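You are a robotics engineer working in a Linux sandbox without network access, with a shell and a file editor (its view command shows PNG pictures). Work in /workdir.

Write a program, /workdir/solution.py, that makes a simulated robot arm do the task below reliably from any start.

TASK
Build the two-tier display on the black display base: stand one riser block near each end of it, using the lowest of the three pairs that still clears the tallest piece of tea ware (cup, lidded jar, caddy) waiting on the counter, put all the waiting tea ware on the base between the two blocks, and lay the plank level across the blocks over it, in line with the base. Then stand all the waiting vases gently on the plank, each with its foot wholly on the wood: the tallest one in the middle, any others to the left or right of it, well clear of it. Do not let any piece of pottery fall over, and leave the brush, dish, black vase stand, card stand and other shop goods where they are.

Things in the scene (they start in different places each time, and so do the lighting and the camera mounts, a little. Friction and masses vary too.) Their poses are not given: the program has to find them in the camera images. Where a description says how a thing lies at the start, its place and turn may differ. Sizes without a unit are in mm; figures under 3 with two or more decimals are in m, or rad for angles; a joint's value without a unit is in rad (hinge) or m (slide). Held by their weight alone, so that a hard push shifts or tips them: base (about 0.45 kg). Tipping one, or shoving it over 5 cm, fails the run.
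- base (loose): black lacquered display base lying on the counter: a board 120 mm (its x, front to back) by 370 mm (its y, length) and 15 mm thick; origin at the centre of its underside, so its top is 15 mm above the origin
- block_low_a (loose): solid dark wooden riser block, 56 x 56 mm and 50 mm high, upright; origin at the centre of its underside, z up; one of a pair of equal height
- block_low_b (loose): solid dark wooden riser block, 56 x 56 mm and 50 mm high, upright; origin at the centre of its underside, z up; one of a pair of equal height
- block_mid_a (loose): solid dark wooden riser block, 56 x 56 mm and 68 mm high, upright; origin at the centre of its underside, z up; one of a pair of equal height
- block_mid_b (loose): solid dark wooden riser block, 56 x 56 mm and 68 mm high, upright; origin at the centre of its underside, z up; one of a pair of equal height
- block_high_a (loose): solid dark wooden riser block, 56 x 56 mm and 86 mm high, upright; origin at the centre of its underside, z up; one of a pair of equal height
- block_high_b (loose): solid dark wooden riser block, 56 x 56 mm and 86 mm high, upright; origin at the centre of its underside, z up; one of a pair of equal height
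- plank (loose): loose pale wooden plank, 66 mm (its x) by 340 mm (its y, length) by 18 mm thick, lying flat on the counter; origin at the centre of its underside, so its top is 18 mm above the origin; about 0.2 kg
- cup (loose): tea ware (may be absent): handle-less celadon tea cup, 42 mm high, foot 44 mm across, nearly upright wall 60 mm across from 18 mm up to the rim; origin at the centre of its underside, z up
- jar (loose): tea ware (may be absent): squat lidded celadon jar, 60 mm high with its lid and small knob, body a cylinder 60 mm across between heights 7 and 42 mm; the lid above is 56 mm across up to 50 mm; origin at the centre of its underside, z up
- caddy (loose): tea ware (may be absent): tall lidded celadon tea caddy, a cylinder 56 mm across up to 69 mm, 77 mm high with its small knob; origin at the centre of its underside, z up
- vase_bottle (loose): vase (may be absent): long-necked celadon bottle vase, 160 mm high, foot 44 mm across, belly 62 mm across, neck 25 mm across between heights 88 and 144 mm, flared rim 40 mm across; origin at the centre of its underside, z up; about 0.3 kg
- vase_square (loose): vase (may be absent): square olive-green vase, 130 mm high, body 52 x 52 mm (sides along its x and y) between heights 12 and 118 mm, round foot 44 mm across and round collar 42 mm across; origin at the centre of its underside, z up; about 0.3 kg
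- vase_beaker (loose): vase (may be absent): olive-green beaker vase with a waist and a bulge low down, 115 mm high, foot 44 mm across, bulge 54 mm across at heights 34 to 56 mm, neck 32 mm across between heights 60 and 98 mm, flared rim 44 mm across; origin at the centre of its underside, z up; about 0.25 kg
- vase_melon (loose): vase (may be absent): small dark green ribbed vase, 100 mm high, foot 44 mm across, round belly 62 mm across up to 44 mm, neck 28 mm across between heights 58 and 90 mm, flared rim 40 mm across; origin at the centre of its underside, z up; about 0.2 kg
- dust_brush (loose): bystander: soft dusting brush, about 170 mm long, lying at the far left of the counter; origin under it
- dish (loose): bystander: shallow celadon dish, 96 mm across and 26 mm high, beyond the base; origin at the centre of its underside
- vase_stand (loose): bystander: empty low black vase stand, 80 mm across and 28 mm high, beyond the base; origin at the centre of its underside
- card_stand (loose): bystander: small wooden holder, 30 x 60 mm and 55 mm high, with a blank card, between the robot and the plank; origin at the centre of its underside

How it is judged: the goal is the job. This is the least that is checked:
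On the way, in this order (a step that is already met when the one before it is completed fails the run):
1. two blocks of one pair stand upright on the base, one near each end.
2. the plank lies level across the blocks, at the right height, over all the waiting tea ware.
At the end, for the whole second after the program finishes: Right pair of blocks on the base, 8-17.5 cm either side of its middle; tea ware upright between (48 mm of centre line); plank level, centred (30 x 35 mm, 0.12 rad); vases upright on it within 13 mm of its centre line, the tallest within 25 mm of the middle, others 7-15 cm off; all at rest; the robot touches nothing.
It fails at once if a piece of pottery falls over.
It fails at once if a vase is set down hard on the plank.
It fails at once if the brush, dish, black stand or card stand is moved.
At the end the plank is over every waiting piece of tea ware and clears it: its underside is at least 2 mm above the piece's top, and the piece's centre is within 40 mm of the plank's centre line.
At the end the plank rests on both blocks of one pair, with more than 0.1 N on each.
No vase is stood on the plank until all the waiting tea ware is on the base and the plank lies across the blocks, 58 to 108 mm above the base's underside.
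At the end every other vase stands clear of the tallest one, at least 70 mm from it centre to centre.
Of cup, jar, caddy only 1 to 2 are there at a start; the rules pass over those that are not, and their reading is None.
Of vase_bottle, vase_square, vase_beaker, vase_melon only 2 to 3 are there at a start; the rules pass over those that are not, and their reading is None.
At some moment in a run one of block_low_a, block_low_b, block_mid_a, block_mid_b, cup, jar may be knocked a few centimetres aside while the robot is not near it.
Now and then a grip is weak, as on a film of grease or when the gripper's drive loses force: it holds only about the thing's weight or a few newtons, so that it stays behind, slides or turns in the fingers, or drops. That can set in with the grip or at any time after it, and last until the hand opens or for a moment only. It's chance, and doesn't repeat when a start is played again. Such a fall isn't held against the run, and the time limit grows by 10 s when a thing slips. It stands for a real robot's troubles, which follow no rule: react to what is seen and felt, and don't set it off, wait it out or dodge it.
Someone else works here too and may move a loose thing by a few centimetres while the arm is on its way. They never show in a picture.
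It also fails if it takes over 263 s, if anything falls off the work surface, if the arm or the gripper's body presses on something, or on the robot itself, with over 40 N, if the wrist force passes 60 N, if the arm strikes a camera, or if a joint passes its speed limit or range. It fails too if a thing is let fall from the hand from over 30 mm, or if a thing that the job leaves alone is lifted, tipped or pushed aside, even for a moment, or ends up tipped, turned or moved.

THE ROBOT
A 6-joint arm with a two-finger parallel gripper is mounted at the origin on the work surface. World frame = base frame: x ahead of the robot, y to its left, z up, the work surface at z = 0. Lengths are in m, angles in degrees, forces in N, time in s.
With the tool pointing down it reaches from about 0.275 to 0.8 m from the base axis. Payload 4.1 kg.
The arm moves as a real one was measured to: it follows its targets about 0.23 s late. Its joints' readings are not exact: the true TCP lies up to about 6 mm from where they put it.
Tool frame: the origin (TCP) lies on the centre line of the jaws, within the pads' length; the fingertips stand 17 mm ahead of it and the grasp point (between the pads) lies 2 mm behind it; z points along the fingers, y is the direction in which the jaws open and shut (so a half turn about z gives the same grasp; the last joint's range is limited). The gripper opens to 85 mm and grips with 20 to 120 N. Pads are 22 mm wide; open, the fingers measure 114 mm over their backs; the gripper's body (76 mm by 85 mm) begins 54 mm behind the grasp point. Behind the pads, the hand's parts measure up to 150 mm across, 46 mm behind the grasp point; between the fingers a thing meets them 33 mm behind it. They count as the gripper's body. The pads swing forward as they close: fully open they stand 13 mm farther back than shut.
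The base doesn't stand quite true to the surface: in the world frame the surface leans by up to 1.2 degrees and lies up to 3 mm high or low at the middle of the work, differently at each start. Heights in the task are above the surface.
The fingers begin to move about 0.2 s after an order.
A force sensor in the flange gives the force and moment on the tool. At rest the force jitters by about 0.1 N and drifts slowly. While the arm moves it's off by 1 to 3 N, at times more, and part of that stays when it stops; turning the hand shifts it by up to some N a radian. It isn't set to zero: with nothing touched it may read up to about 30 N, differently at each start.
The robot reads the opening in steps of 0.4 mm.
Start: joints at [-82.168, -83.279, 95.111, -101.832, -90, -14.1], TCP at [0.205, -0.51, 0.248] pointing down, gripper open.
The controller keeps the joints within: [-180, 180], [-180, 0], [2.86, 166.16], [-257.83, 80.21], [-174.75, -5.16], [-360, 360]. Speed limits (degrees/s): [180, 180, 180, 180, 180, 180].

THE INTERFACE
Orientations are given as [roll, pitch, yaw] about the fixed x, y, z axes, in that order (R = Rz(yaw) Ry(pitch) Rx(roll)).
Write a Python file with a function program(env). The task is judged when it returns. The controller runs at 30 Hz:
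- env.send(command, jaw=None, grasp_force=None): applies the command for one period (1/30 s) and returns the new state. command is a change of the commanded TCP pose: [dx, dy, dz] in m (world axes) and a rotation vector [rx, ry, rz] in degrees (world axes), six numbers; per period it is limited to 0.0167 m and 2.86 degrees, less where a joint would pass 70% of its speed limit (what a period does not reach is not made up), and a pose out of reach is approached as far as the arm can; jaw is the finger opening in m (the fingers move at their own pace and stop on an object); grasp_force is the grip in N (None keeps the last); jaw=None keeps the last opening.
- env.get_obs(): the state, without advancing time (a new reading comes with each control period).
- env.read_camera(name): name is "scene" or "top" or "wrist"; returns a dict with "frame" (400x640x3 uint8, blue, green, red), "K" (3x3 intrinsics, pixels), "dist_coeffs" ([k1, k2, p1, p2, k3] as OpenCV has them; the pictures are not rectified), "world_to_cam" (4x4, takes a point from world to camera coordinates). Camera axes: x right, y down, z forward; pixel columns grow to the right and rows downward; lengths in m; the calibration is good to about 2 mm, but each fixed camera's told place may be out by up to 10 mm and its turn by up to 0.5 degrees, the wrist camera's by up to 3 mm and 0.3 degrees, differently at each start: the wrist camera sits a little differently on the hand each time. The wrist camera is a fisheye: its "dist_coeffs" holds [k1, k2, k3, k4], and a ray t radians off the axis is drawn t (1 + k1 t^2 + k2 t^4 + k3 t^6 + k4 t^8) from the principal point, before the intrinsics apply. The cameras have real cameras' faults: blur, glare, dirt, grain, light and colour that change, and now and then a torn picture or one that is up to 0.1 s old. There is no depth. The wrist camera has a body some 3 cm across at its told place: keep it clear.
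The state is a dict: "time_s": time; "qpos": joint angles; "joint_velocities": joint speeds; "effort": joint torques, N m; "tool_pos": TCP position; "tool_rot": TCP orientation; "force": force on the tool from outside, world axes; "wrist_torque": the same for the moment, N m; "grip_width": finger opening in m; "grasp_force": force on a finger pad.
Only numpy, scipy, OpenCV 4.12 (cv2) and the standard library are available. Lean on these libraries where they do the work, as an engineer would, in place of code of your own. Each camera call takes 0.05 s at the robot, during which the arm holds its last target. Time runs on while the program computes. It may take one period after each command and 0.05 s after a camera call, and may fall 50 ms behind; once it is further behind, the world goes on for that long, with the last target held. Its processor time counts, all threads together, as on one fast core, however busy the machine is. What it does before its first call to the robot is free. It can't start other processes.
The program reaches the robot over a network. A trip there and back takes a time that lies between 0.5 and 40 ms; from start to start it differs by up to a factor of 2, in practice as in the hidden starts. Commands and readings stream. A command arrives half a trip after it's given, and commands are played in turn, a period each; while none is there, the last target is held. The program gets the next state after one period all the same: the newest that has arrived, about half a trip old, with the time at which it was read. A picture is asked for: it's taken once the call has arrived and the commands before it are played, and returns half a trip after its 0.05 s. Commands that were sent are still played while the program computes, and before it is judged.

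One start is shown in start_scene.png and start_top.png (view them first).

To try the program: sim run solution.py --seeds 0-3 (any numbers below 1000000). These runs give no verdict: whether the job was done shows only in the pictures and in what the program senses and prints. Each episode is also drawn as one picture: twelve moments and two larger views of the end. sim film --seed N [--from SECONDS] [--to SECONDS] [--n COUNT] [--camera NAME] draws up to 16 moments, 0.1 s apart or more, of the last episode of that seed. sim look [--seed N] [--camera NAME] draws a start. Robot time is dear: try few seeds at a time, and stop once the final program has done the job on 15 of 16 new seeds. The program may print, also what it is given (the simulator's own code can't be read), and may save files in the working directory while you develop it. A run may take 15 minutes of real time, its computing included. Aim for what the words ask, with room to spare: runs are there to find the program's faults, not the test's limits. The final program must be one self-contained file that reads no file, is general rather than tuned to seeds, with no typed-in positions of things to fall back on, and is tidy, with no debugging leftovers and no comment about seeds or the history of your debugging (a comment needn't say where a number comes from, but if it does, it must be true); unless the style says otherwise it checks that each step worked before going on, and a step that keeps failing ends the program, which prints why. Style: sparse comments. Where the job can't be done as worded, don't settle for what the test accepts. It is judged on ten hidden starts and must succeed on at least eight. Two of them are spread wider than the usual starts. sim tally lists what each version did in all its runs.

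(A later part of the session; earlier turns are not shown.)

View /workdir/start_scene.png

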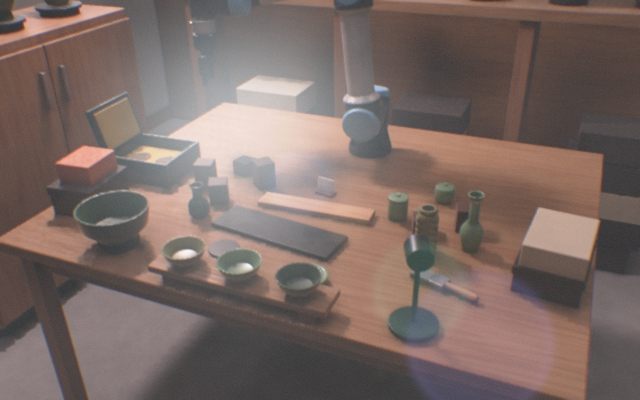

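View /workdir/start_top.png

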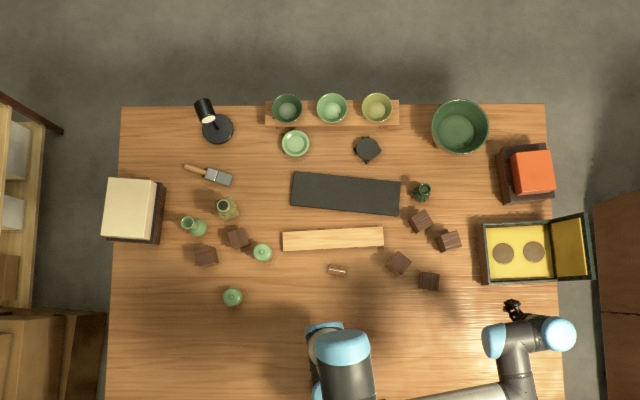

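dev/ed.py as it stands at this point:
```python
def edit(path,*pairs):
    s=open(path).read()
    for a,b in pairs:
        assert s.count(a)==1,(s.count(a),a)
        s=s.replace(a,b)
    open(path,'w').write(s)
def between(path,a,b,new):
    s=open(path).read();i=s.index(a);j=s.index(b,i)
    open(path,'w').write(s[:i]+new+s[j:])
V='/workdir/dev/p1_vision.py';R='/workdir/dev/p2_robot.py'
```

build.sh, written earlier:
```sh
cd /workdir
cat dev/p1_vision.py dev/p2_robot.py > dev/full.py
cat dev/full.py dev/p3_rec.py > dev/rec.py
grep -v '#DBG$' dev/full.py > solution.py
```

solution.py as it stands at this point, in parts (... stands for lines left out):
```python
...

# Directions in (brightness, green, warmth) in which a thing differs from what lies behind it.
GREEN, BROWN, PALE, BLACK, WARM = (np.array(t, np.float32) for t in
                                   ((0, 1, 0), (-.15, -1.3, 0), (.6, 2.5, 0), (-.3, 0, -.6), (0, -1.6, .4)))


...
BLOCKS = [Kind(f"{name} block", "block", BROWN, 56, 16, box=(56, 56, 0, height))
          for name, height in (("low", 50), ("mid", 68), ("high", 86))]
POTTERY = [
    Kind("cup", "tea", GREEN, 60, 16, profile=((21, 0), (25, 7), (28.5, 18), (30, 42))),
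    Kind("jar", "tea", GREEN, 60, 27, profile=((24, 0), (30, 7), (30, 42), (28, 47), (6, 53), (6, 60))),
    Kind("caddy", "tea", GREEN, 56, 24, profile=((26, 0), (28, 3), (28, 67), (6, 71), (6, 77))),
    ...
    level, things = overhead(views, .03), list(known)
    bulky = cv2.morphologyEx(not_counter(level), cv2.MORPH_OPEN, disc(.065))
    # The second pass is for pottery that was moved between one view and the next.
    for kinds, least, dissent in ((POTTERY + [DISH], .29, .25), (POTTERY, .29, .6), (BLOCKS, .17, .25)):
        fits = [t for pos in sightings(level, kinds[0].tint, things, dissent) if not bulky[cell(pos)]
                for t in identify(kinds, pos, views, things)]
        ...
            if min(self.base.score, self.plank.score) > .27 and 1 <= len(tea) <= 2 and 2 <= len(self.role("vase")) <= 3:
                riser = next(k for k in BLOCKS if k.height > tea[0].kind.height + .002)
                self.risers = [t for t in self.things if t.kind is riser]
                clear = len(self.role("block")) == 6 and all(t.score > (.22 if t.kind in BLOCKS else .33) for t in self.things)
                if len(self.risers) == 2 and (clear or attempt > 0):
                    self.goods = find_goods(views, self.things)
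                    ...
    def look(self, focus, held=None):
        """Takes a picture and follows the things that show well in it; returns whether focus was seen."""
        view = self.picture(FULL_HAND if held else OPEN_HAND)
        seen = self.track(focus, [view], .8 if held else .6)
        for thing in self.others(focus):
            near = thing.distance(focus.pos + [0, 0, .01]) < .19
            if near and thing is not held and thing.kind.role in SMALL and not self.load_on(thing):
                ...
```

```bash
cd /workdir/dev; python3 - <<'E'
from ed import *
edit(V,("(-.15, -1.3, 0)","(-.3, -3, -.2)"),("(0, -1.6, .4)","(0, -3, .6)"),
("((POTTERY + [DISH], .29, .25), (POTTERY, .29, .6), (BLOCKS, .17, .25))","((POTTERY + [DISH], .29, .25), (POTTERY + [DISH], .29, .6), (BLOCKS, .18, .25))"),
('GREEN, 60, 16,','GREEN, 60, 13,'))
edit(R,("        seen = self.track(focus, [view], .8 if held else .6)\n","""        trace = view.trace(focus, self.things)
        hidden = held and (not trace or trace.share < .2)
        seen = not hidden and self.track(focus, [view], .8 if held else .6)
"""),("(.22 if t.kind in BLOCKS else .33)","(.24 if t.kind in BLOCKS else .33)"))
E
sh build.sh; cd ..; OMP_NUM_THREADS=1 python3 dev/t8.py f26 f23 f12 d14 & awk 'length>120{print FILENAME": "FNR": "length}' solution.py; cat solution.py | sed -n '1,470p'; wait
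```

```bash
cd /workdir; sleep 5; sed -n '470,1100p' solution.py
```

```text
solution.py: 54: 125
solution.py: 503: 121
solution.py: 583: 121
solution.py: 590: 122
solution.py: 857: 127
solution.py: 864: 122
"""Builds the two-tier pottery display, finding everything with the wrist camera."""
from bisect import bisect_left
from collections import Counter
from dataclasses import dataclass, replace
from functools import partial

import cv2
import numpy as np
from scipy import ndimage
from scipy.spatial.transform import Rotation

cv2.setNumThreads(1)
MM = 1e-3


class Failure(Exception):
    pass


# ---------------------------------------------------------------- shapes

# Directions in (brightness, green, warmth) in which a thing differs from what lies behind it.
GREEN, BROWN, PALE, BLACK, WARM = (np.array(t, np.float32) for t in
                                   ((0, 1, 0), (-.3, -3, -.2), (.6, 2.5, 0), (-.3, 0, -.6), (0, -3, .6)))


class Kind:
    """An upright box (size x, size y, from z, to z) and/or turned profile ((radius, z), ...), in mm."""

    def __init__(self, name, role, tint, grip, depth, box=None, profile=None):
        self.name, self.role, self.tint = name, role, tint
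        self.grip = grip * MM
        self.box = self.rings = None
        self.height = self.radius = 0
        if box:
            self.box = np.array([[-box[0] / 2, -box[1] / 2, box[2]], [box[0] / 2, box[1] / 2, box[3]]]) * MM
            self.height, self.radius = self.box[1, 2], np.hypot(*self.box[1, :2])
        if profile:
            r, z = np.array(profile).T * MM
            levels = np.union1d(z, np.arange(z[0], z[-1], 4 * MM))
            self.rings = np.interp(levels, z, r), levels
            self.height, self.radius = max(self.height, z[-1]), max(self.radius, r.max())
        self.grasp_height = self.height - depth * MM
        self.period = None if not box else 90 if box[0] == box[1] else 180


BLOCKS = [Kind(f"{name} block", "block", BROWN, 56, 16, box=(56, 56, 0, height))
          for name, height in (("low", 50), ("mid", 68), ("high", 86))]
POTTERY = [
    Kind("cup", "tea", GREEN, 60, 13, profile=((21, 0), (25, 7), (28.5, 18), (30, 42))),
    Kind("jar", "tea", GREEN, 60, 27, profile=((24, 0), (30, 7), (30, 42), (28, 47), (6, 53), (6, 60))),
    Kind("caddy", "tea", GREEN, 56, 24, profile=((26, 0), (28, 3), (28, 67), (6, 71), (6, 77))),
    Kind("bottle vase", "vase", GREEN, 36, 12,
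         profile=((22, 0), (27, 14), (31, 32), (31, 45), (26, 64), (16, 79), (12.5, 88), (12.5, 144), (20, 157), (20, 160))),
    Kind("square vase", "vase", GREEN, 52, 28, box=(52, 52, 12, 118), profile=((21, 118), (21, 130))),
    Kind("beaker vase", "vase", GREEN, 41, 12,
         profile=((22, 0), (18, 28), (27, 34), (27, 56), (16, 60), (16, 98), (22, 112), (22, 115))),
    Kind("melon vase", "vase", GREEN, 36, 12,
         profile=((22, 0), (29, 10), (31, 22), (30, 36), (26, 46), (14, 58), (14, 90), (20, 97), (20, 100))),
]
CUP, JAR = POTTERY[:2]
DISH = Kind("dish", "bystander", GREEN, 0, 0, profile=((24, 0), (38, 12), (48, 24), (48, 26)))
PLANK = Kind("plank", "plank", PALE, 66, 0, box=(66, 340, 0, 18))
BASE = Kind("base", "base", BLACK, 120, 0, box=(120, 370, 0, 15))


def turn(degrees):
    c, s = np.cos(np.radians(degrees)), np.sin(np.radians(degrees))
    return np.array([[c, -s, 0], [s, c, 0], [0, 0, 1]])


def wrap(angle, period=360):
    return (angle + period / 2) % period - period / 2


def rigid(shift=(0, 0, 0), rotvec=(0, 0, 0)):
    T = np.eye(4)
    T[:3, :3], T[:3, 3] = Rotation.from_rotvec(rotvec).as_matrix(), shift
    return T


def apply(T, points):
    return points @ T[:3, :3].T + T[:3, 3]


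def box_edges(box, eye):
    """Points, tangents and outline flags of the edges that face the eye."""
    facing = np.array([eye < box[0], eye > box[1]])
    points, tangents, outline = [], [], []
    for axis, a, b in ((0, 1, 2), (1, 0, 2), (2, 0, 1)):
        length = box[1, axis] - box[0, axis]
        n = max(2, int(length / (.006 if length < .1 else .010)))
        for i, j in ((0, 0), (0, 1), (1, 0), (1, 1)):
            faces = int(facing[i, a]) + int(facing[j, b])
            if faces and length > .03:
                p = np.empty((n, 3))
                p[:, axis] = np.linspace(box[0, axis] + .004, box[1, axis] - .004, n)
                p[:, a], p[:, b] = box[i, a], box[j, b]
                points.append(p)
                tangents.append(np.tile(np.eye(3)[axis], (n, 1)))
                outline.append(np.full(n, faces == 1))
    points, tangents = np.vstack(points), np.vstack(tangents)
    normals = np.cross(tangents, points - eye)
    normals *= np.sign(np.sum(normals * (points - box.mean(0)), 1))[:, None]
    return points, normals, np.concatenate(outline)


def ring_edges(rings, eye, n=28):
    """The outline of a turned body: the envelope of its rings as cast on z = 0 from the eye."""
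    r, z = rings
    reach = np.hypot(*eye[:2])
    along = -eye[:2] / max(reach, 1e-9)
    scale = eye[2] / np.maximum(eye[2] - z, .02)
    centre, radius = reach * scale, r * scale
    lo, hi = (centre - radius).min(), (centre + radius).max()
    t = lo + (hi - lo) * (1 - np.cos(np.linspace(.01, np.pi - .01, 120))) / 2
    half = radius ** 2 - (t[:, None] - centre) ** 2
    ring = half.argmax(1)
    arc = np.r_[0, np.cumsum(np.hypot(np.diff(t), np.diff(np.sqrt(np.maximum(half.max(1), 0)))))]
    pick = np.searchsorted(arc, (np.arange(n) + .5) / n * arc[-1])
    ring = ring[pick]
    angle = np.arccos(np.clip((t[pick] - centre[ring]) / radius[ring], -1, 1))
    angle, ring = np.r_[angle, -angle] + np.arctan2(along[1], along[0]), np.r_[ring, ring]
    out = np.c_[np.cos(angle), np.sin(angle), np.zeros(2 * n)]
    points = out * r[ring, None] + z[ring, None] * [0, 0, 1]
    normals = np.cross(np.cross([0, 0, 1], out), eye - points)
    return points, normals, np.ones(2 * n, bool)


def hidden_by_box(box, eye, points):
    ray = points - eye
    t = (box[:, None] - eye) / np.where(ray == 0, 1e-9, ray)
    enter, leave = t.min(0).max(1), t.max(0).min(1)
    return (enter < leave) & (enter < 1) & (leave > 0)


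def hidden_by_rings(rings, eye, points, margin):
    r, z = rings
    t = (z - eye[2]) / (points[:, 2:] - eye[2])
    xy = eye[:2] + t[..., None] * (points[:, None, :2] - eye[:2])
    return ((np.hypot(xy[..., 0], xy[..., 1]) < r + margin) & (t < 1)).any(1)


@dataclass(eq=False)
class Thing:
    """Pose in the counter's frame: the centre of the underside, and yaw in degrees."""
    kind: Kind
    pos: np.ndarray
    yaw: float = 0.
    score: float = 0.

    def local(self, points):
        return (points - self.pos) @ turn(self.yaw)

    def world(self, points):
        return np.asarray(points) @ turn(self.yaw).T + self.pos

    @property
    def top(self):
        return self.pos[2] + self.kind.height

    @property
    def tint(self):
        return WARM if self.kind.role == "block" and self.pos[2] > .008 else self.kind.tint

    def edges(self, eye):
        """Visible edge points, outward normals across the line of sight, and outline flags."""
        k, eye = self.kind, self.local(eye)
        if k.box is None:
            points, normals, outline = ring_edges(k.rings, eye)
        elif k.rings is None:
            points, normals, outline = box_edges(k.box, eye)
        else:
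            body, collar = box_edges(k.box, eye), ring_edges(k.rings, eye, 10)
            keep = np.r_[body[2] & ~hidden_by_rings(k.rings, eye, body[0], 0),
                         ~hidden_by_box(k.box, eye, 2 * collar[0] - eye)]
            points, normals, outline = (np.concatenate(pair)[keep] for pair in zip(body, collar))
        normals = normals / np.linalg.norm(normals, axis=1, keepdims=True)
        return self.world(points), normals @ turn(self.yaw).T, outline

    def hides(self, eye, points):
        k, eye, points = self.kind, self.local(eye), self.local(points)
        hidden = np.zeros(len(points), bool)
        if k.box is not None:
            hidden |= hidden_by_box(k.box + np.array([[-3, -3, 0], [3, 3, -2]]) * MM, eye, points)
        if k.rings is not None:
            hidden |= hidden_by_rings(k.rings, eye, points, 3 * MM)
        return hidden

    def distance(self, points):
        """Signed distance to the solid; a turned body counts as wide as anything above that level."""
        k, p = self.kind, self.local(points)
        d = np.full(p.shape[:-1], np.inf)
        if k.box is not None:
            q = np.abs(p - k.box.mean(0)) - (k.box[1] - k.box[0]) / 2
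            d = np.linalg.norm(np.maximum(q, 0), axis=-1) + np.minimum(q.max(-1), 0)
        if k.rings is not None:
            r, z = k.rings
            side = np.hypot(p[..., 0], p[..., 1]) - np.interp(p[..., 2], z, np.maximum.accumulate(r[::-1])[::-1])
            above = p[..., 2] - z[-1]
            d = np.minimum(d, np.where(above > 0, np.hypot(np.maximum(side, 0), above), side))
        return d


# ---------------------------------------------------------------- pictures

# Where the hand shows in the wrist picture.
OPEN_HAND = np.array([(148, 400), (160, 350), (196, 278), (240, 274), (264, 241), (296, 241), (298, 305), (335, 312),
                      (415, 308), (440, 306), (416, 282), (418, 238), (452, 238), (482, 264), (520, 268), (584, 330),
                      (592, 400)])
FULL_HAND = np.array([(148, 400), (160, 350), (196, 270), (262, 212), (450, 212), (520, 262), (584, 330), (592, 400)])


def sample(image, uv, border=cv2.BORDER_REPLICATE):
    flat = uv.reshape(-1, 2).astype(np.float32)
    padded = np.zeros((-(-len(flat) // 256) * 256 or 256, 2), np.float32)
    padded[:len(flat)] = flat
    values = cv2.remap(image, padded.reshape(-1, 256, 2), None, cv2.INTER_LINEAR, borderMode=border)
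    return values.reshape(len(padded), -1)[:len(flat)].reshape(uv.shape[:-1] + image.shape[2:])


class View:
    """One wrist picture as (brightness, green, warmth) channels, with the camera's pose."""

    def __init__(self, shot, rig, hand=OPEN_HAND):
        self.K, self.dist = np.asarray(shot["K"], float), np.asarray(shot["dist_coeffs"], float)
        self.told, self.rig = np.asarray(shot["world_to_cam"], float), rig
        self.nudge = np.eye(4)
        image = cv2.GaussianBlur(shot["frame"].astype(np.float32), (0, 0), .9)
        image *= 120 / max(np.median(image[40:240:4, 120:520:4, 1]), 1)
        b, g, r = cv2.split(np.log(image + 16))
        self.colour = cv2.merge([(b + g + r) / 3, 5 * (g - (b + r) / 2), 1.2 * (r - b)])
        self.colour -= np.median(self.colour[40:240:4, 120:520:4], (0, 1))
        self.clear = np.zeros(image.shape[:2], np.float32)
        self.clear[4:-4, 4:-4] = 1
        cv2.fillPoly(self.clear, [hand], 0)

    @property
    def to_cam(self):
        return self.nudge @ self.rig.mount @ self.told @ self.rig.counter

    @property
    def eye(self):
        return np.linalg.inv(self.to_cam)[:3, 3]

    def project(self, points):
        p = apply(self.to_cam, points.reshape(-1, 3))
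        flat = p[:, :2] / np.maximum(p[:, 2:], 1e-3)
        return cv2.fisheye.distortPoints(flat[None], self.K, self.dist).reshape(points.shape[:-1] + (2,))

    def sees(self, uv):
        central = np.hypot(uv[..., 0] - self.K[0, 2], uv[..., 1] - self.K[1, 2]) < 1.05 * self.K[0, 0]
        return central & (sample(self.clear, uv, cv2.BORDER_CONSTANT) > .99)

    def trace(self, thing, others=()):
        """The thing's edges in the picture, or None if too little of it shows."""
        eye = self.eye
        points, normals, outline = thing.edges(eye)
        keep = self.sees(self.project(points))
        for other in others:
            if other is not thing and keep.any() and in_front(other, thing, eye):
                keep[keep] = ~other.hides(eye, points[keep])
        if keep.sum() < 8:
            return None
        T = self.to_cam
        in_cam = apply(T, points[keep])
        uv, jacobian = cv2.fisheye.projectPoints(in_cam[None], np.zeros(3), np.zeros(3), self.K, self.dist)
        by_point = jacobian[:, 11:14].reshape(-1, 2, 3) @ T[:3, :3]
        tangent = np.einsum("nij,nj->ni", by_point, np.cross(normals[keep], points[keep] - eye))
        normal = tangent[:, ::-1] * [1, -1] / np.linalg.norm(tangent, axis=1, keepdims=True)
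        slope = np.einsum("ni,nij->nj", normal, by_point)
        sign = np.sign(np.sum(slope * normals[keep], 1))[:, None]
        return Trace(points[keep], uv[0], normal * sign, by_point, slope * sign, outline[keep], keep.mean())

    def contrast(self, uv, trace, tint, gap):
        """How much each place looks like the traced edge, from about 0 to 1."""
        step = sample(self.colour, uv - gap * trace.normal) - sample(self.colour, uv + gap * trace.normal)
        size = np.sqrt(np.einsum("...i,...i", step, step))
        plain, tinted = size / (size + .25), step @ tint
        tinted = tinted / (np.abs(tinted) + .25)
        return np.where(trace.outline, .35 * plain + .65 * tinted, .6 * plain)


@dataclass
class Trace:
    points: np.ndarray
    uv: np.ndarray
    normal: np.ndarray
    by_point: np.ndarray
    slope: np.ndarray
    outline: np.ndarray
    share: float


def in_front(other, thing, eye):
    a, b = (t.pos + [0, 0, t.kind.height / 2] - eye for t in (other, thing))
    spread = sum(np.hypot(t.kind.radius, t.kind.height / 2) / np.linalg.norm(v) for t, v in ((other, a), (thing, b)))
    apart = np.arccos(np.clip(a @ b / np.linalg.norm(a) / np.linalg.norm(b), -1, 1))
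    return other.top > thing.pos[2] + .006 and apart < 1.2 * spread


class Rig:
    """Corrections found by calibration: the camera's seat on the hand, and the counter's frame."""

    def __init__(self):
        self.mount, self.counter = np.eye(4), np.eye(4)


# ---------------------------------------------------------------- fitting

SIDES = np.array([np.cos(np.arange(8) * np.pi / 4), np.sin(np.arange(8) * np.pi / 4)])


def support(thing, views, others=()):
    """Edge evidence for the thing's pose; it counts for less if one side has none, or little of it shows."""
    total = seen = 0
    for view in views:
        if trace := view.trace(thing, others):
            contrast = view.contrast(trace.uv, trace, thing.tint, 1.5)
            weight = np.maximum(trace.normal @ SIDES, 0) ** 2 * trace.outline[:, None]
            sides = (contrast @ weight / (weight.sum(0) + 1e-9))[weight.sum(0) > 3]
            total += trace.share * (.6 * contrast.mean() + .4 * sides.min(initial=contrast.mean()))
            seen += trace.share
    return total / max(seen, .3 if thing.kind.period == 180 else .55)


def search(kind, pos, yaws, views, reach, step, others=(), allowed=None):
    """The best pose on a grid around pos."""
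    ticks = np.arange(-round(reach / step), round(reach / step) + 1) * step
    shifts = np.stack(np.meshgrid(ticks, ticks, [0.]), -1).reshape(-1, 3)
    if allowed:
        shifts = shifts[allowed(pos + shifts)]
    best = Thing(kind, pos.copy(), yaws[0], -1)
    for yaw in yaws if len(shifts) else ():
        thing, total, seen = Thing(kind, pos, yaw), np.zeros(len(shifts)), np.zeros(len(shifts))
        for view in views:
            trace = view.trace(thing, others)
            if trace:
                uv = trace.uv + (trace.by_point @ shifts.T).transpose(2, 0, 1)
                gap = max(2., .7 * step * np.linalg.norm(trace.slope, axis=1).mean())
                shows = view.sees(uv) * trace.share
                total += (view.contrast(uv, trace, thing.tint, gap) * shows).mean(1)
                seen += shows.mean(1)
        score = total / np.maximum(seen, max(.3, .7 * seen.max()))
        if score.max() > best.score:
            best = Thing(kind, pos + shifts[score.argmax()], yaw, score.max())
    return best


def match(view, trace, tint, reach):
    """Each edge point's offset along its normal to the edge in the picture, and a weight."""
    offsets = np.arange(-reach, reach + .1, .5)
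    uv = trace.uv + offsets[:, None, None] * trace.normal
    strength = view.contrast(uv, trace, tint, 1.)
    index = (strength * (1 - .3 * (offsets[:, None] / reach) ** 2)).argmax(0).clip(1, len(offsets) - 2)
    before, peak, after = (strength[index + i, np.arange(len(index))] for i in (-1, 0, 1))
    fine = np.clip((after - before) / 2 / np.maximum(2 * peak - before - after, 1e-4), -1, 1)
    return offsets[index] + .5 * fine, np.clip(peak / .4, 0, 1) ** 2


def pose_columns(thing, trace):
    return np.c_[trace.slope[:, :2], np.cross(trace.points - thing.pos, trace.slope)[:, 2]]


def pose_prior(thing):
    return np.array([.02, .02, .2 if thing.kind.period else 1e-5])


def nudge_pose(thing, step):
    thing.pos, thing.yaw = thing.pos + [*step[:2], 0], thing.yaw + np.degrees(step[2])


def robust_solve(A, b, weight, prior, drift, scale):
    """Least squares with a Cauchy loss; prior holds each unknown's spread, drift its distance from its mean."""
    x = np.zeros(A.shape[1])
    for spread in (3 * scale, 1.5 * scale, scale):
        w = .15 * weight / (1 + ((b - A @ x) / spread) ** 2)
        x = np.linalg.solve((A.T * w) @ A + np.diag(prior ** -2.), (A.T * w) @ b - drift / prior ** 2)
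    return x


def refine(thing, views, others=(), reaches=(5, 3, 2)):
    prior = pose_prior(thing)
    for reach in reaches:
        rows = [(pose_columns(thing, trace), *match(view, trace, thing.tint, reach))
                for view in views if (trace := view.trace(thing, others))]
        if rows:
            A, b, weight = (np.concatenate(part) for part in zip(*rows))
            x = robust_solve(A, b, weight, prior, 0, reach / 3)
            nudge_pose(thing, x)
    thing.score = support(thing, views, others)
    return thing


def calibrate(things, views, rig, reaches):
    """Bundle adjustment of the camera's seat, the counter's plane, each view and every thing."""
    first_view, first_thing = 12, 12 + 6 * len(views)
    prior = np.concatenate([[.002] * 3, [.004] * 3, [1e-6, 1e-6, .005, .015, .015, 1e-6]]
                           + [[.0004] * 3 + [.001] * 3] * len(views)
                           + [pose_prior(t) for t in things])
    total = np.zeros(len(prior))
    for reach in reaches:
        rows = []
        for i, view in enumerate(views):
            T = view.to_cam
            for j, thing in enumerate(things):
                if trace := view.trace(thing, things):
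                    A = np.zeros((len(trace.uv), len(prior)))
                    slope = trace.slope @ T[:3, :3].T
                    A[:, :6] = np.c_[slope, np.cross(apply(T, trace.points), slope)]
                    A[:, 6:12] = np.c_[trace.slope, np.cross(trace.points, trace.slope)]
                    A[:, first_view + 6 * i:][:, :6] = A[:, :6]
                    A[:, first_thing + 3 * j:][:, :3] = pose_columns(thing, trace)
                    rows.append((A, *match(view, trace, thing.tint, reach)))
        A, b, weight = (np.concatenate(part) for part in zip(*rows))
        x = robust_solve(A, b, weight, prior, total, reach / 3)
        total[:first_thing] += x[:first_thing]
        rig.mount, rig.counter = rigid(x[:3], x[3:6]) @ rig.mount, rig.counter @ rigid(x[6:9], x[9:12])
        for view, d in zip(views, x[first_view:first_thing].reshape(-1, 6)):
            view.nudge = rigid(d[:3], d[3:]) @ view.nudge
        for thing, d in zip(things, x[first_thing:].reshape(-1, 3)):
            nudge_pose(thing, d)


# ---------------------------------------------------------------- finding things

CELL = .005
GRID = np.stack(np.meshgrid(np.arange(.15, .85, CELL), np.arange(-.68, .68, CELL), indexing="ij"), -1)


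def overhead(views, z):
    """Every view's colours on the level z, as (view, x, y, channel); nan where it does not show."""
    points = np.dstack([GRID, np.full(GRID.shape[:2], z)])
    layers = []
    for view in views:
        uv = view.project(points)
        layers.append(np.where(view.sees(uv)[..., None], sample(view.colour, uv), np.nan))
    return np.array(layers)


def agreed(values, share):
    """The value that all but the given share of the views reach; 0 where fewer than two see it."""
    count = np.isfinite(values).sum(0)
    index = (share * np.maximum(count - 1, 0) + .25).astype(int)
    return np.where(count >= 2, np.take_along_axis(np.sort(values, 0), index[None], 0)[0], 0).astype(np.float32)


def cell(pos):
    return tuple(((pos[:2] - GRID[0, 0]) / CELL).round().astype(int))


def peaks(heat, floor, limit):
    radius = np.hypot(GRID[..., 0], GRID[..., 1])
    found = (heat == ndimage.maximum_filter(heat, 9)) & (heat > floor) & (radius > .25) & (radius < .82)
    return [np.r_[xy, 0] for xy in GRID[found][np.argsort(-heat[found])][:limit]]


def best_views(pos, views, count):
    around = pos + [[.025, 0, .05], [-.025, 0, .05], [0, .025, .05], [0, -.025, .05]]
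    views = [v for v in views if v.sees(v.project(around)).sum() >= 3]
    return sorted(views, key=lambda v: np.linalg.norm(v.eye - pos))[:count]


def find_board(kind, heat, views):
    """The base or plank: of the turned rectangles that stand out from their surround, the one whose edges fit best."""
    nx, ny = ((kind.box[1, :2] - kind.box[0, :2]) / CELL).round().astype(int)
    core = np.zeros((101, 101), np.float32)
    core[50 - nx // 2:51 + nx // 2, 50 - ny // 2:51 + ny // 2] = 1
    rim = cv2.dilate(core, np.ones((9, 9))) - core
    kernel, yaws = core / core.sum() - rim / rim.sum(), np.arange(-45, 46, 3)
Traceback (most recent call last):
  File "/workdir/dev/t8.py", line 24, in <module>
    with contextlib.redirect_stdout(io.StringIO()): ok=d.track(t,[v],sure)
                                                       ~~~~~~~^^^^^^^^^^^^
  File "/workdir/dev/full.py", line 882, in track
    moved = seek(thing, [np.r_[xy, z] for xy in places for z in levels], views, others,
  File "/workdir/dev/full.py", line 591, in seek
    fits = sorted((search(kind, pos, yaws, views, .02, .005, others, allowed) for pos in centres), key=lambda t: -t.score)
  File "/workdir/dev/full.py", line 591, in <genexpr>
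    fits = sorted((search(kind, pos, yaws, views, .02, .005, others, allowed) for pos in centres), key=lambda t: -t.score)
                   ~~~~~~^^^^^^^^^^^^^^^^^^^^^^^^^^^^^^^^^^^^^^^^^^^^^^^^^^^^
  File "/workdir/dev/full.py", line 332, in search
    shifts = shifts[allowed(pos + shifts)]
                    ~~~~~~~^^^^^^^^^^^^^^
  File "/workdir/dev/full.py", line 840, in can_stand
    return borne & vacant(places, self.others(thing), .015 - slack) & (on_grid(self.goods, places) > -.02)
                                                                               ^^^^^^^^^^
AttributeError: 'Display' object has no attribute 'goods'
```

```text
    kernel, yaws = core / core.sum() - rim / rim.sum(), np.arange(-45, 46, 3)
    response = np.array([cv2.filter2D(heat, -1, cv2.warpAffine(kernel, cv2.getRotationMatrix2D((50, 50), int(yaw), 1),
                                                               kernel.shape), borderType=cv2.BORDER_CONSTANT)
                         for yaw in yaws])
    fits = []
    for pos in peaks(response.max(0), 0, 3):
        yaw, near = yaws[response[(slice(None), *cell(pos))].argmax()], best_views(pos, views, 4)
        fits.append(refine(search(kind, pos, yaw + np.arange(-3, 4, 1.5), near, .016, .004), near))
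    return max(fits, key=lambda t: t.score)


def open_topped(cup, views):
    """Cup and jar have nearly the same outline, but the cup's rim is brighter than what lies inside it."""
    angle = np.arange(24) * np.pi / 12
    circle = np.c_[np.cos(angle), np.sin(angle), np.zeros(24)]
    rim = np.array([circle * .028, circle * .022]) + cup.pos + [0, 0, cup.kind.height]
    return np.median([np.median(np.subtract(*sample(v.colour, v.project(rim))[..., 0])) for v in views]) > .03


def brown_topped(block, views):
    ticks = [-.018, 0, .018]
    top = block.world(np.stack(np.meshgrid(ticks, ticks, [block.kind.height]), -1).reshape(-1, 3))
    _, green, warmth = np.median([np.median(sample(v.colour, v.project(top)), 0) for v in views], 0)
    return green < -.05 and warmth > -.45


def identify(kinds, pos, views, others):
    """The kinds that may stand near pos, each in its best pose."""
    views, fits = best_views(pos, views, 5), {}
    if len(views) < 2:
        return []

    def fit(kind, start, yaws, reach, step):
        thing = refine(search(kind, start, yaws if kind.period else [0.], views[:4], reach, step, others), views, others)
        if kind not in fits or thing.score > fits[kind].score:
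            fits[kind] = thing

    for kind in kinds:
        fit(kind, pos, np.arange(0, 90, 10.), .025, .005)
    best = max(fits.values(), key=lambda t: t.score)
    if best.kind in BLOCKS and best.score > .12:
        for kind in kinds:
            fit(kind, best.pos, best.yaw + np.arange(-12, 13, 6.), .012, .003)
        return [t for t in fits.values() if brown_topped(t, views)]
    if best.kind in (CUP, JAR):
        return [fits[CUP if open_topped(fits[CUP], views[:4]) else JAR]]
    return [best]


def disc(radius):
    return cv2.getStructuringElement(cv2.MORPH_ELLIPSE, (2 * round(radius / CELL) + 1,) * 2)


def on_grid(image, points):
    return sample(image, (points[..., 1::-1] - GRID[0, 0, ::-1]) / CELL)


def not_counter(level):
    bright, green, warmth = np.moveaxis(level, -1, 0)
    odd = np.maximum.reduce([np.abs(green) / .35, -warmth / .3, -bright / .8, bright / .5])
    return ndimage.binary_fill_holes(agreed(odd, .15) > .8).astype(np.uint8)


def sightings(level, tint, known, dissent=.25):
    """Places where something of that tint may stand, apart from the known things."""
    clip, floor = (1, .15) if tint is GREEN else (.5, .03)
    heat = agreed(level @ tint, dissent).clip(-.1, clip)
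    heat = cv2.GaussianBlur(heat, (0, 0), 2.5) - cv2.GaussianBlur(heat, (0, 0), 10)
    return peaks(heat * vacant(np.dstack([GRID, np.zeros(heat.shape)]), known, .005), floor, 14)


def vacant(places, things, margin=.015):
    return np.all([t.distance(places + [0, 0, .02]) > margin for t in things], 0)


def find_standing(views, known):
    """Pottery and blocks on the counter."""
    level, things = overhead(views, .03), list(known)
    bulky = cv2.morphologyEx(not_counter(level), cv2.MORPH_OPEN, disc(.065))
    # The second pass is for pottery that was moved between one view and the next.
    for kinds, least, dissent in ((POTTERY + [DISH], .29, .25), (POTTERY + [DISH], .29, .6), (BLOCKS, .18, .25)):
        fits = [t for pos in sightings(level, kinds[0].tint, things, dissent) if not bulky[cell(pos)]
                for t in identify(kinds, pos, views, things)]
        for thing in sorted(fits, key=lambda t: -t.score):
            missing = sum(t.kind is thing.kind for t in things) < (2 if thing.kind in BLOCKS else 1)
            if thing.score > least and missing and vacant(thing.pos, things, .022):
                things.append(thing)
    return things


def find_things(views, rig):
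    level = overhead(views, .016)
    things = [find_board(BASE, agreed(level @ BLACK, .5).clip(0, .7), views),
              find_board(PLANK, agreed(level @ PALE, .5).clip(0, .4), views)]
    calibrate(things, views, rig, (6, 4))
    things = find_standing(views, things)
    calibrate([t for t in things if t.kind is not DISH], views, rig, (4, 3, 2))
    for thing in things:
        thing.score = support(thing, best_views(thing.pos, views, 5), things)
    return things


def find_goods(views, things):
    """Map of the distance to whatever else stands on the counter."""
    points = np.dstack([GRID, np.full(GRID.shape[:2], .012)])
    beside = np.min([t.distance(points) - .1 * t.kind.height for t in things], 0)
    large = not_counter(overhead(views, .04)) & (beside > .012)
    low = overhead(views, .015)
    cool = cv2.morphologyEx(agreed(low[..., 2], .6), cv2.MORPH_BLACKHAT, disc(.025)) > .14
    pale = cv2.morphologyEx(agreed(low @ PALE, .4), cv2.MORPH_TOPHAT, disc(.015)) > .25
    small = cv2.morphologyEx(((cool | pale) & (beside > .025)).astype(np.uint8), cv2.MORPH_OPEN, np.ones((2, 2)))
    taken = cv2.morphologyEx(large, cv2.MORPH_OPEN, disc(.005)) | cv2.dilate(small, disc(.01))
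    taken = cv2.morphologyEx(taken, cv2.MORPH_CLOSE, disc(.02)) & (beside > .012)
    return (ndimage.distance_transform_edt(taken == 0) - ndimage.distance_transform_edt(taken)).astype(np.float32) * CELL


def seek(thing, centres, views, others, allowed):
    """The best fit of the thing within 20 mm of one of the centres, at a place that is allowed."""
    kind = thing.kind
    yaws = thing.yaw + {90: np.arange(-45, 45, 9.), 180: np.arange(-15, 16, 3.), None: np.zeros(1)}[kind.period]
    fits = sorted((search(kind, pos, yaws, views, .02, .005, others, allowed) for pos in centres), key=lambda t: -t.score)
    fits = [refine(t, views, others, (8, 5, 3, 2)) for t in fits[:5] if t.score > 0]
    return max((t for t in fits if allowed(t.pos, .004)), key=lambda t: t.score, default=None)


# ---------------------------------------------------------------- the arm

RATE = 30
OPEN = .085
GRIP = 50
LEAD = .11  # s of the arm's lag that are made up by commanding ahead
DOWN = np.diag([1., -1., -1.])


class Arm:
    """Moves the tool, pointing down, in the counter's frame."""

    def __init__(self, env, rig):
        self.env, self.rig = env, rig
        self.state = env.get_obs()
        self.jaw, self.yaw = OPEN, 0.
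        self.sync()

    def measured(self):
        return np.array(self.state["tool_pos"]), Rotation.from_euler("xyz", self.state["tool_rot"], degrees=True)

    @property
    def actual(self):
        return apply(np.linalg.inv(self.rig.counter), self.measured()[0])

    @property
    def force(self):
        return np.array(self.state["force"])

    @property
    def width(self):
        return self.state["grip_width"]

    def weak(self):
        return self.state["grasp_force"] < .8 * GRIP

    def sync(self):
        """Takes the resting pose as the commanded one."""
        self.sent = self.measured()
        axis = self.rig.counter[:3, :3].T @ self.sent[1].as_matrix()[:, 0]
        self.pos = self.actual
        self.yaw += wrap(np.degrees(np.arctan2(axis[1], axis[0])) - self.yaw)

    def command(self, pos, yaw):
        """One period towards the pose; what exceeds the controller's step is left for the next."""
        p, r = self.sent
        step = apply(self.rig.counter, pos) - p
        spin = (Rotation.from_matrix(self.rig.counter[:3, :3] @ turn(yaw) @ DOWN) * r.inv()).as_rotvec(degrees=True)
        part = 1 / max(1, np.linalg.norm(step) / .016, np.linalg.norm(spin) / 2.8)
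        self.state = self.env.send(part * np.r_[step, spin], jaw=self.jaw, grasp_force=GRIP)
        self.sent = p + part * step, Rotation.from_rotvec(part * spin, degrees=True) * r

    def wait(self, seconds):
        for _ in range(round(seconds * RATE)):
            self.command(self.pos, self.yaw)

    def move(self, pos, yaw=None, speed=.36, stop=None):
        """A straight, smooth move; returns False if stop() broke it off."""
        start, yaw0 = self.pos, self.yaw
        shift, spin = pos - start, 0 if yaw is None else yaw - yaw0
        swing = np.degrees(np.arctan2(pos[1], pos[0]) - np.arctan2(start[1], start[0]))
        length = np.linalg.norm(shift)
        cruise = max(length / speed, abs(spin) / 72, abs(spin - swing) / 95, abs(swing) / 65, 1 / RATE)
        ramp = np.clip(np.sqrt(max(length / .6, abs(spin) / 130)), .2, min(.55, .2 + speed))
        rate = np.convolve(np.ones(int(np.ceil(max(cruise, ramp) * RATE))), np.hanning(round(ramp * RATE) + 2)[1:])
        rate /= rate.sum()
        for done, ahead in zip(np.cumsum(rate), rate * LEAD * RATE):
            self.pos, self.yaw = start + done * shift, yaw0 + done * spin
            self.command(self.pos + ahead * shift, self.yaw + ahead * spin)
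            if stop and stop():
                self.pos, self.yaw = self.pos + ahead * shift, self.yaw + ahead * spin
                return False
        return True

    def settle(self):
        """Waits for the arm to rest, and makes up any part of the last moves that the controller cut off."""
        for _ in range(3):
            for i in range(30):
                self.command(self.pos, self.yaw)
                if i >= 6 and np.abs(self.state["joint_velocities"]).max() < .5:
                    break
            p, r = self.measured()
            if np.linalg.norm(p - self.sent[0]) < .0015 and (r * self.sent[1].inv()).magnitude() < .008:
                return
            goal = self.pos, self.yaw
            self.sync()
            self.move(*goal, speed=.15)
        raise Failure("the arm does not reach its target")

    def mean_force(self, periods):
        readings = []
        for _ in range(periods):
            self.command(self.pos, self.yaw)
            readings.append(self.force)
        return np.mean(readings, 0)

    def back_off(self, height):
        self.pos = np.r_[self.pos[:2], self.actual[2] + height]
        self.wait(.3)

    def lower_to_touch(self, z, speed=.022):
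        """Creeps down until the load is taken, which should be at z; returns whether it was felt."""
        free, last = self.mean_force(4)[2], 0
        while self.actual[2] > z - .012 and self.pos[2] > z - .025:
            self.pos = self.pos - [0, 0, np.clip(3 * (self.pos[2] - z - .002), .0055, speed) / RATE]
            self.command(self.pos, self.yaw)
            push = self.force[2] - free
            if push > 3.5 or min(push, last) > 2:
                self.back_off(0)
                return True
            free, last = free + .03 * np.clip(push, -1, 1), push
        return False

    def slide_jaw(self, width, speed):
        for self.jaw in np.linspace(self.jaw, width, int(abs(width - self.jaw) / speed * RATE) + 2)[1:]:
            self.command(self.pos, self.yaw)

    def wait_for_jaw(self):
        widths = []
        while len(widths) < 9 or (np.ptp(widths[-4:]) > .0005 and len(widths) < 45):
            self.command(self.pos, self.yaw)
            widths.append(self.width)


def fingertip(width):
    """How far the fingertips reach ahead of the TCP at an opening, with a little to spare."""
    return np.interp(width, [0, .04, .056, .066, .085], [.020, .0185, .0158, .0134, .007])


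def hand_points(width, closed):
    """Points on the underside of the hand, as (ahead, across the jaws, up) from the TCP."""
    half = width / 2
    parts = [(.012, y, -fingertip(closed)) for y in (half, half + .007, half + .0145)]
    parts += [(.014, half + .0145 + .018 * s, .022 + .022 * s) for s in (.33, .66, 1)]
    parts += [(.019, y, .047) for y in (.03, .045, .06)] + [(.014, .07, .07)]
    parts += [(.038, y, .055) for y in (0, .022, .043)]
    points = [(x * reach, side * y, z) for reach, y, z in parts for x in (-1, 0, 1) for side in (-1, 1)]
    points += [(x, y, .103) for x in (.045, .066, .087) for y in (-.005, .025, .045)]
    points += [(.06 * np.cos(a), .06 * np.sin(a), .17) for a in np.arange(12) * np.pi / 6]
    return np.array(points)


def body_points(kind):
    """Points round the foot of a thing, from its origin."""
    if kind.box is None:
        angle = np.arange(12) * np.pi / 6
        return kind.radius * np.c_[np.cos(angle), np.sin(angle), np.zeros(12)]
    x, y = (np.linspace(-half, half, int(half / .015) + 2) for half in kind.box[1, :2])
    return np.stack(np.meshgrid(x, y, [0.]), -1).reshape(-1, 3)


# ---------------------------------------------------------------- the job

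SURVEY_HEIGHT = .29
SURVEY = ((.31, -.30, -90), (.54, -.27, -80), (.48, -.44, -20), (.32, -.42, 0), (.33, -.19, 0), (.52, -.12, 0),
          (.52, .12, 0), (.33, .17, 0), (.32, .40, 0), (.49, .41, 20), (.60, .26, 80), (.38, .28, 105))
BLOCK_OFFSET, TEA_OFFSET, VASE_OFFSET = .130, .044, .105
# How far across and along its board a thing may stand from its place: while in reach, and once built over.
SLACK = {"block": ((.012, .016), (.022, .030)), "tea": ((.014, .016), (.030, .030)),
         "plank": ((.012, .016), (.022, .026)), "vase": ((.007, .014), (.007, .014))}
GOODS_HEIGHT = .12
STRAY_HEIGHT = .07  # of a thing that may have been knocked anywhere unseen
TRIES = 5
SMALL = ("block", "tea", "vase")


@dataclass
class Grasp:
    pos: np.ndarray
    yaw: float
    width: float
    room: float = 0.


class Display:
    def __init__(self, env):
        self.env, self.rig = env, Rig()
        self.arm = Arm(env, self.rig)
        self.things, self.risers, self.slots = [], [], {}
        self.base = self.plank = self.goods = self.grasp = None

    def say(self, text):
        print(f"{self.arm.state['time_s']:6.1f} s  {text}")

    def others(self, thing):
        return [t for t in self.things if t is not thing]

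    def role(self, role):
        return sorted((t for t in self.things if t.kind.role == role), key=lambda t: -t.kind.height)

    # ------------------------------------------------------------ what belongs where

    def assign_slots(self):
        """Each thing's offset along its board, in building order."""
        def leftwards(things):
            return sorted(things, key=lambda t: self.base.local(t.pos)[1])

        tea, (tallest, *rest) = leftwards(self.role("tea")), self.role("vase")
        self.slots = dict(zip(leftwards(self.risers), (-BLOCK_OFFSET, BLOCK_OFFSET)))
        self.slots.update(zip(tea, (-TEA_OFFSET, TEA_OFFSET) if len(tea) == 2 else (0,)))
        self.slots.update({self.plank: 0, tallest: 0})
        sides = (-1, 1) if len(rest) == 2 else (np.copysign(1, self.base.local(rest[0].pos)[1]),)
        self.slots.update(zip(leftwards(rest), VASE_OFFSET * np.array(sides)))

    def goal(self, thing):
        """The board the thing belongs on, and its place there."""
< truncated lines 332-372 >
...ad_camera("wrist"), self.rig, hand)

    def survey(self):
        for attempt in range(3):
            views = []
            for x, y, yaw in SURVEY[::-1 if attempt % 2 else 1]:
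                self.arm.move(np.array([x, y, SURVEY_HEIGHT - .025 * attempt]), yaw)
                views.append(self.picture())
            self.things = find_things(views, self.rig)
            self.arm.sync()
            self.base, self.plank = self.things[:2]
            self.say("found " + ", ".join(t.kind.name for t in self.things))
            tea = self.role("tea")
            if min(self.base.score, self.plank.score) > .27 and 1 <= len(tea) <= 2 and 2 <= len(self.role("vase")) <= 3:
                riser = next(k for k in BLOCKS if k.height > tea[0].kind.height + .002)
                self.risers = [t for t in self.things if t.kind is riser]
                clear = len(self.role("block")) == 6 and all(t.score > (.24 if t.kind in BLOCKS else .33) for t in self.things)
                if len(self.risers) == 2 and (clear or attempt > 0):
                    self.goods = find_goods(views, self.things)
                    return
        raise Failure("could not make out all the parts of the display")

    def track(self, thing, views, sure=.6, also=()):
        """Brings the thing's pose up to date if it shows with about that share of its usual score; returns whether so."""
        others, usual = self.others(thing), max(thing.score, .25)
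        fit = refine(replace(thing), views, others)
        if np.linalg.norm(fit.pos - thing.pos) > .002:
            fit = max(fit, refine(replace(fit), views, others, (9, 6, 4, 3, 2)), key=lambda t: t.score)
        if fit.score < .7 * usual or np.linalg.norm(fit.pos - thing.pos) > .007:
            board = thing.kind.role not in SMALL
            ticks = np.arange(-1, 2) * .04 if board else np.arange(-2, 3) * .04
            levels = [thing.pos[2]] if board else {0., self.base.top, self.plank.top}
            places = [thing.pos[:2] + (dx, dy) for dx in ticks for dy in ticks] + [pos[:2] for pos in also]
            moved = seek(thing, [np.r_[xy, z] for xy in places for z in levels], views, others,
                         partial(self.can_stand, thing))
            if moved and moved.score > max(fit.score, sure * usual):
                if np.linalg.norm(moved.pos - fit.pos) < .01 or moved.score > (1 + sure / 2) * fit.score + .03:
                    fit = moved
        shift = np.linalg.norm(fit.pos - thing.pos)
        if fit.score < .8 * sure * usual:
            return False
        if shift > .012:
            self.say(f"the {thing.kind.name} is {shift / MM:.0f} mm from where it was expected")
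        thing.pos, thing.yaw = fit.pos, fit.yaw
        return True

    def look(self, focus, held=None):
        """Takes a picture and follows the things that show well in it; returns whether focus was seen."""
        view = self.picture(FULL_HAND if held else OPEN_HAND)
        trace = view.trace(focus, self.things)
        hidden = held and (not trace or trace.share < .2)
        seen = not hidden and self.track(focus, [view], .8 if held else .6)
        for thing in self.others(focus):
            near = thing.distance(focus.pos + [0, 0, .01]) < .19
            if near and thing is not held and thing.kind.role in SMALL and not self.load_on(thing):
                trace = view.trace(thing, self.things)
                if trace and trace.share > .75:
                    self.track(thing, [view], sure=.8)
        return seen

    def hunt(self, thing):
        """Looks from several sides for a thing that is not where it was."""
        self.say(f"searching for the {thing.kind.name}")
        views = []
        for dx, dy in ((-.13, -.10), (-.02, -.02), (-.13, .07)):
            xy = thing.pos[:2] + [dx, dy]
            xy *= np.clip(np.hypot(*xy), .33, .72) / np.hypot(*xy)
            self.travel(np.r_[xy, SURVEY_HEIGHT], 0.)
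            views.append(self.picture())
        also = sightings(overhead(views, .03), thing.kind.tint, self.others(thing)) if thing.kind.role in SMALL else []
        if not (self.track(thing, views, .75, also[:6]) or self.track(thing, views, .5)):
            raise Failure(f"the {thing.kind.name} cannot be found standing upright")

    def front_views(self, distance):
        side, views = np.copysign(1, self.arm.yaw), []
        for along in sorted((-.16 * side, -.03 * side), key=lambda y: abs(y - self.base.local(self.arm.pos)[1])):
            self.travel(self.base.world([-distance, along, .2]), self.base.yaw + 90 * side)
            self.arm.move(np.r_[self.arm.pos[:2], .2])
            views.append(self.picture())
        return views

    def inspect(self):
        """Looks over the lower tier from the front, from where it shows even under the plank."""
        covered = self.plank.pos[2] > .04
        views = self.front_views(.28 if covered else .15)
        self.track(self.base, views, .8)
        for thing in self.risers + self.role("tea"):
            before = thing.pos, thing.yaw
            if not self.track(thing, views, .8 if covered else .6) and not covered:
                self.hunt(thing)
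            if covered and not self.in_place(thing):
                # Taking the display down again calls for a second opinion.
                thing.pos, thing.yaw = before
                self.track(thing, views + self.front_views(.21), .7)

    # ------------------------------------------------------------ planning

    def clearance(self, points, skip):
        """Least distance of each set of points from the known things, and from the shop goods."""
        xy = points.reshape(-1, 3)[:, :2]
        lo, hi = xy.min(0) - .05, xy.max(0) + .05
        near = [t for t in self.things if t not in skip
                and np.all(t.pos[:2] + t.kind.radius > lo) and np.all(t.pos[:2] - t.kind.radius < hi)]
        known = np.min([t.distance(points).min(-1) for t in near] + [np.ones(points.shape[:-2])], 0)
        side, above = on_grid(self.goods, points), points[..., 2] - GOODS_HEIGHT
        return known, np.where(above > 0, np.hypot(np.maximum(side, 0), above), side).min(-1)

    def hover_height(self, thing, xy, yaw):
        """The lowest height over the thing at which the hand can open fully."""
        heights = thing.top + (.11 if thing is self.plank else .045) + np.arange(0, .2, .01)
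        points = hand_points(OPEN, OPEN) @ turn(yaw).T + [*xy, 0]
        known, goods = self.clearance(points + heights[:, None, None] * [0, 0, 1], [thing])
        return heights[np.argmax((known > .015) & (goods > 0))]

    def safe_height(self, route, held):
        """The lowest height at which the hand and its load clear everything along the (xy, yaw) route."""
        arm, points, swept = self.arm, hand_points(OPEN, 0), []
        if held:
            body = body_points(held.kind) @ turn(held.yaw - arm.yaw).T
            points = np.vstack([points, body + turn(-arm.yaw) @ (held.pos - arm.pos)])
        for (xy0, yaw0), (xy1, yaw1) in zip([(arm.pos[:2], arm.yaw)] + route, route):
            steps = int(max(np.linalg.norm(xy1 - xy0) / .025, abs(yaw1 - yaw0) / (6 if held else 12))) + 2
            swept += [points @ turn(yaw).T + [*xy, 0]
                      for xy, yaw in zip(np.linspace(xy0, xy1, steps), np.linspace(yaw0, yaw1, steps))]
        swept = np.vstack(swept)
        heights = np.arange(STRAY_HEIGHT + .015 - points[:, 2].min() if held else .2, .5, .01)
        return heights[bisect_left(heights[:-1], True,
                                   key=lambda z: min(self.clearance(swept + [0, 0, z], [held])) > .032)]

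    def travel(self, goal, yaw, held=None, stop=None):
        """Up and across to above the goal; a vase goes round the front of the display if that keeps it lower."""
        arm, route = self.arm, [(goal[:2], yaw)]
        z = max(self.safe_height(route, held), min(arm.pos[2], goal[2]))
        if held and held.kind.role == "vase" and z > goal[2] + .03:
            detour = [((goal + turn(self.base.yaw) @ [-.17, 0, 0])[:2], yaw)] + route
            lower = max(self.safe_height(detour, held), min(arm.pos[2], goal[2]))
            if lower < z - .025 and np.hypot(*detour[0][0]) > .33:
                route, z = detour, lower
        legs = [(np.r_[arm.pos[:2], z], arm.yaw)] if z > arm.pos[2] + .001 else []
        legs += [(np.r_[xy, max(z, goal[2])], a) for xy, a in route]
        return all(self.shift(pos, a, held, .28 if held else .36, stop) for pos, a in legs)

    def plan_grasp(self, thing, keep=None):
        """The grasp with the most room round the hand, preferring little turning and the yaw kept so far."""
        kind, options, cost = thing.kind, [], []
        if kind.period:
            yaws = wrap(thing.yaw + (90 if kind is PLANK else 0) + np.arange(0, 360, kind.period))
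        else:
            yaws = wrap((self.arm.yaw if keep is None else keep) + np.arange(0, 360, 10))
        # Spare opening, and the hand's offset from the middle, along the pads and upwards.
        styles = [(.014, 0, 0)] if kind is PLANK else [(.022, 0, 0), (.012, 0, 0), (.012, 0, .007)]
        if kind in BLOCKS:
            styles += [(.012, along, lift) for along in (-.012, .012) for lift in (0, .007)]
        for yaw in yaws:
            if keep is not None and abs(wrap(yaw - keep)) < 30:
                yaw = keep + wrap(yaw - keep)
            turning = abs(yaw - self.arm.yaw) + abs(abs(yaw) - 90) + (0 if keep is None else 2 * abs(yaw - keep))
            for spare, along, lift in styles:
                width = min(kind.grip + spare + (.008 if kind.role == "vase" else 0), OPEN)
                options.append(Grasp(thing.pos + turn(yaw) @ [along, 0, kind.grasp_height + lift], yaw, width))
                cost.append((.022 - spare) / 5 + lift / 2 + abs(along) / 2 + 1.5e-5 * turning)
        points = np.array([hand_points(g.width, kind.grip) @ turn(g.yaw).T + g.pos for g in options])
        known, goods = self.clearance(points, [thing])
        fingers = self.clearance(points[:, :18], [thing])[1]
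        merit = (np.minimum(known, .016) + 2 * np.minimum(known, .005) + .7 * np.clip(fingers, -.01, .014)
                 + .25 * np.clip(goods, -.02, .014) - cost)
        best = merit.argmax()
        return replace(options[best], room=known[best])

    def obstacle(self, thing, grasp):
        points = hand_points(grasp.width, thing.kind.grip) @ turn(grasp.yaw).T + grasp.pos
        return min(self.others(thing), key=lambda t: t.distance(points).min())

    def free_spot(self, thing, away_from=None):
        """The nearest place on the counter with room for the held thing and the hand."""
        arm = self.arm
        spots = np.vstack([thing.pos[:2], GRID[::3, ::3].reshape(-1, 2)])
        radius = np.hypot(*spots.T)
        spots = spots[(radius > .34) & (radius < .72) & (spots[:, 0] > .24) & (np.abs(spots[:, 1]) < .5)]
        if away_from:
            spots = spots[np.hypot(*(spots - away_from.pos[:2]).T) > .15]
        spots = np.c_[spots[np.argsort(np.hypot(*(spots - thing.pos[:2]).T))], np.zeros(len(spots))]
        hand = hand_points(OPEN, 0) @ turn(arm.yaw).T + arm.pos - thing.pos
        body = body_points(thing.kind) @ turn(thing.yaw).T + [0, 0, .012]
        points = np.vstack([hand, body, .5 * body])
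        for batch in np.array_split(spots, len(spots) // 40):
            free = np.minimum(*self.clearance(batch[:, None] + points, [thing])) > .016
            if free.any():
                return batch[free.argmax()]
        raise Failure(f"there is no free place for the {thing.kind.name}")

    def over_goal(self, thing, gap):
        """The hand's pose for the held thing over its place, with the jaws across the board to centre it."""
        arm, (board, spot) = self.arm, self.goal(thing)
        yaws = board.yaw + np.array([-90., 90.])
        yaw = yaws[np.argmin(np.abs(yaws - arm.yaw) - 20 * np.sign(self.slots[thing]) * np.array([-1, 1]))]
        return spot + turn(yaw - arm.yaw) @ (arm.pos - thing.pos) + [0, 0, gap], yaw

    # ------------------------------------------------------------ handling

    def shift(self, pos, yaw, held, speed, stop=None):
        """Moves the hand, and with it the pose of what it holds."""
        start, yaw0 = self.arm.pos, self.arm.yaw
        done = self.arm.move(pos, yaw, speed, stop)
        if held:
            held.pos = self.arm.pos + turn(self.arm.yaw - yaw0) @ (held.pos - start)
            held.yaw += self.arm.yaw - yaw0
        return done

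    def approach(self, thing):
        """Brings the hand just above the thing, following it if it has moved; returns the grasp."""
        arm, grasp = self.arm, self.plan_grasp(thing)

        def aligned():
            return np.linalg.norm(grasp.pos[:2] - arm.pos[:2]) < .012 and abs(grasp.yaw - arm.yaw) < 8

        for _ in range(8):
            above = np.r_[grasp.pos[:2], self.hover_height(thing, grasp.pos[:2], grasp.yaw)]
            if not aligned():
                self.travel(above, grasp.yaw)
            elif arm.pos[2] > above[2] + .015:
                arm.move(above, grasp.yaw, .25)
            seen = self.look(thing)
            if not seen:
                self.hunt(thing)
            grasp = self.plan_grasp(thing, grasp.yaw)
            if seen and aligned() and arm.pos[2] < above[2] + .016:
                return grasp
        raise Failure(f"the {thing.kind.name} cannot be pinned down")

    def pick(self, thing, grasp):
        """Returns whether the fingers have closed on the thing."""
        arm, kind = self.arm, thing.kind
        self.grasp, arm.jaw = grasp, grasp.width
        arm.move(np.r_[grasp.pos[:2], arm.pos[2]], grasp.yaw, .1)
        arm.move(np.r_[grasp.pos[:2], thing.top + fingertip(grasp.width) + .008], speed=.15)
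        free = arm.mean_force(5)
        if not arm.move(grasp.pos, speed=.03, stop=lambda: np.linalg.norm(arm.force - free) > 6):
            arm.back_off(.004)
            self.say(f"the hand met something on the way down to the {kind.name}")
            self.withdraw(thing)
            return False
        # The plank is too thin to trust the camera's height: the fingertips feel for the counter.
        if kind is PLANK and thing.pos[2] < .008 and arm.lower_to_touch(fingertip(grasp.width)):
            arm.move(arm.pos + [0, 0, fingertip(kind.grip) - fingertip(grasp.width) + .003], speed=.05)
        arm.wait(.1)
        arm.slide_jaw(kind.grip - .004, .05)
        arm.jaw = 0
        arm.wait_for_jaw()
        if abs(arm.width - kind.grip) > .006:
            self.say(f"the fingers closed to {arm.width / MM:.0f} mm, not on the {kind.name}")
            self.release(thing)
            return False
        across = turn(arm.yaw)[:, 1]
        thing.pos = thing.pos + across * (across @ (arm.pos - thing.pos))
        return True

    def withdraw(self, thing):
        arm = self.arm
        arm.move(np.r_[arm.pos[:2], max(self.hover_height(thing, arm.pos[:2], arm.yaw), arm.pos[2])], speed=.2)
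```

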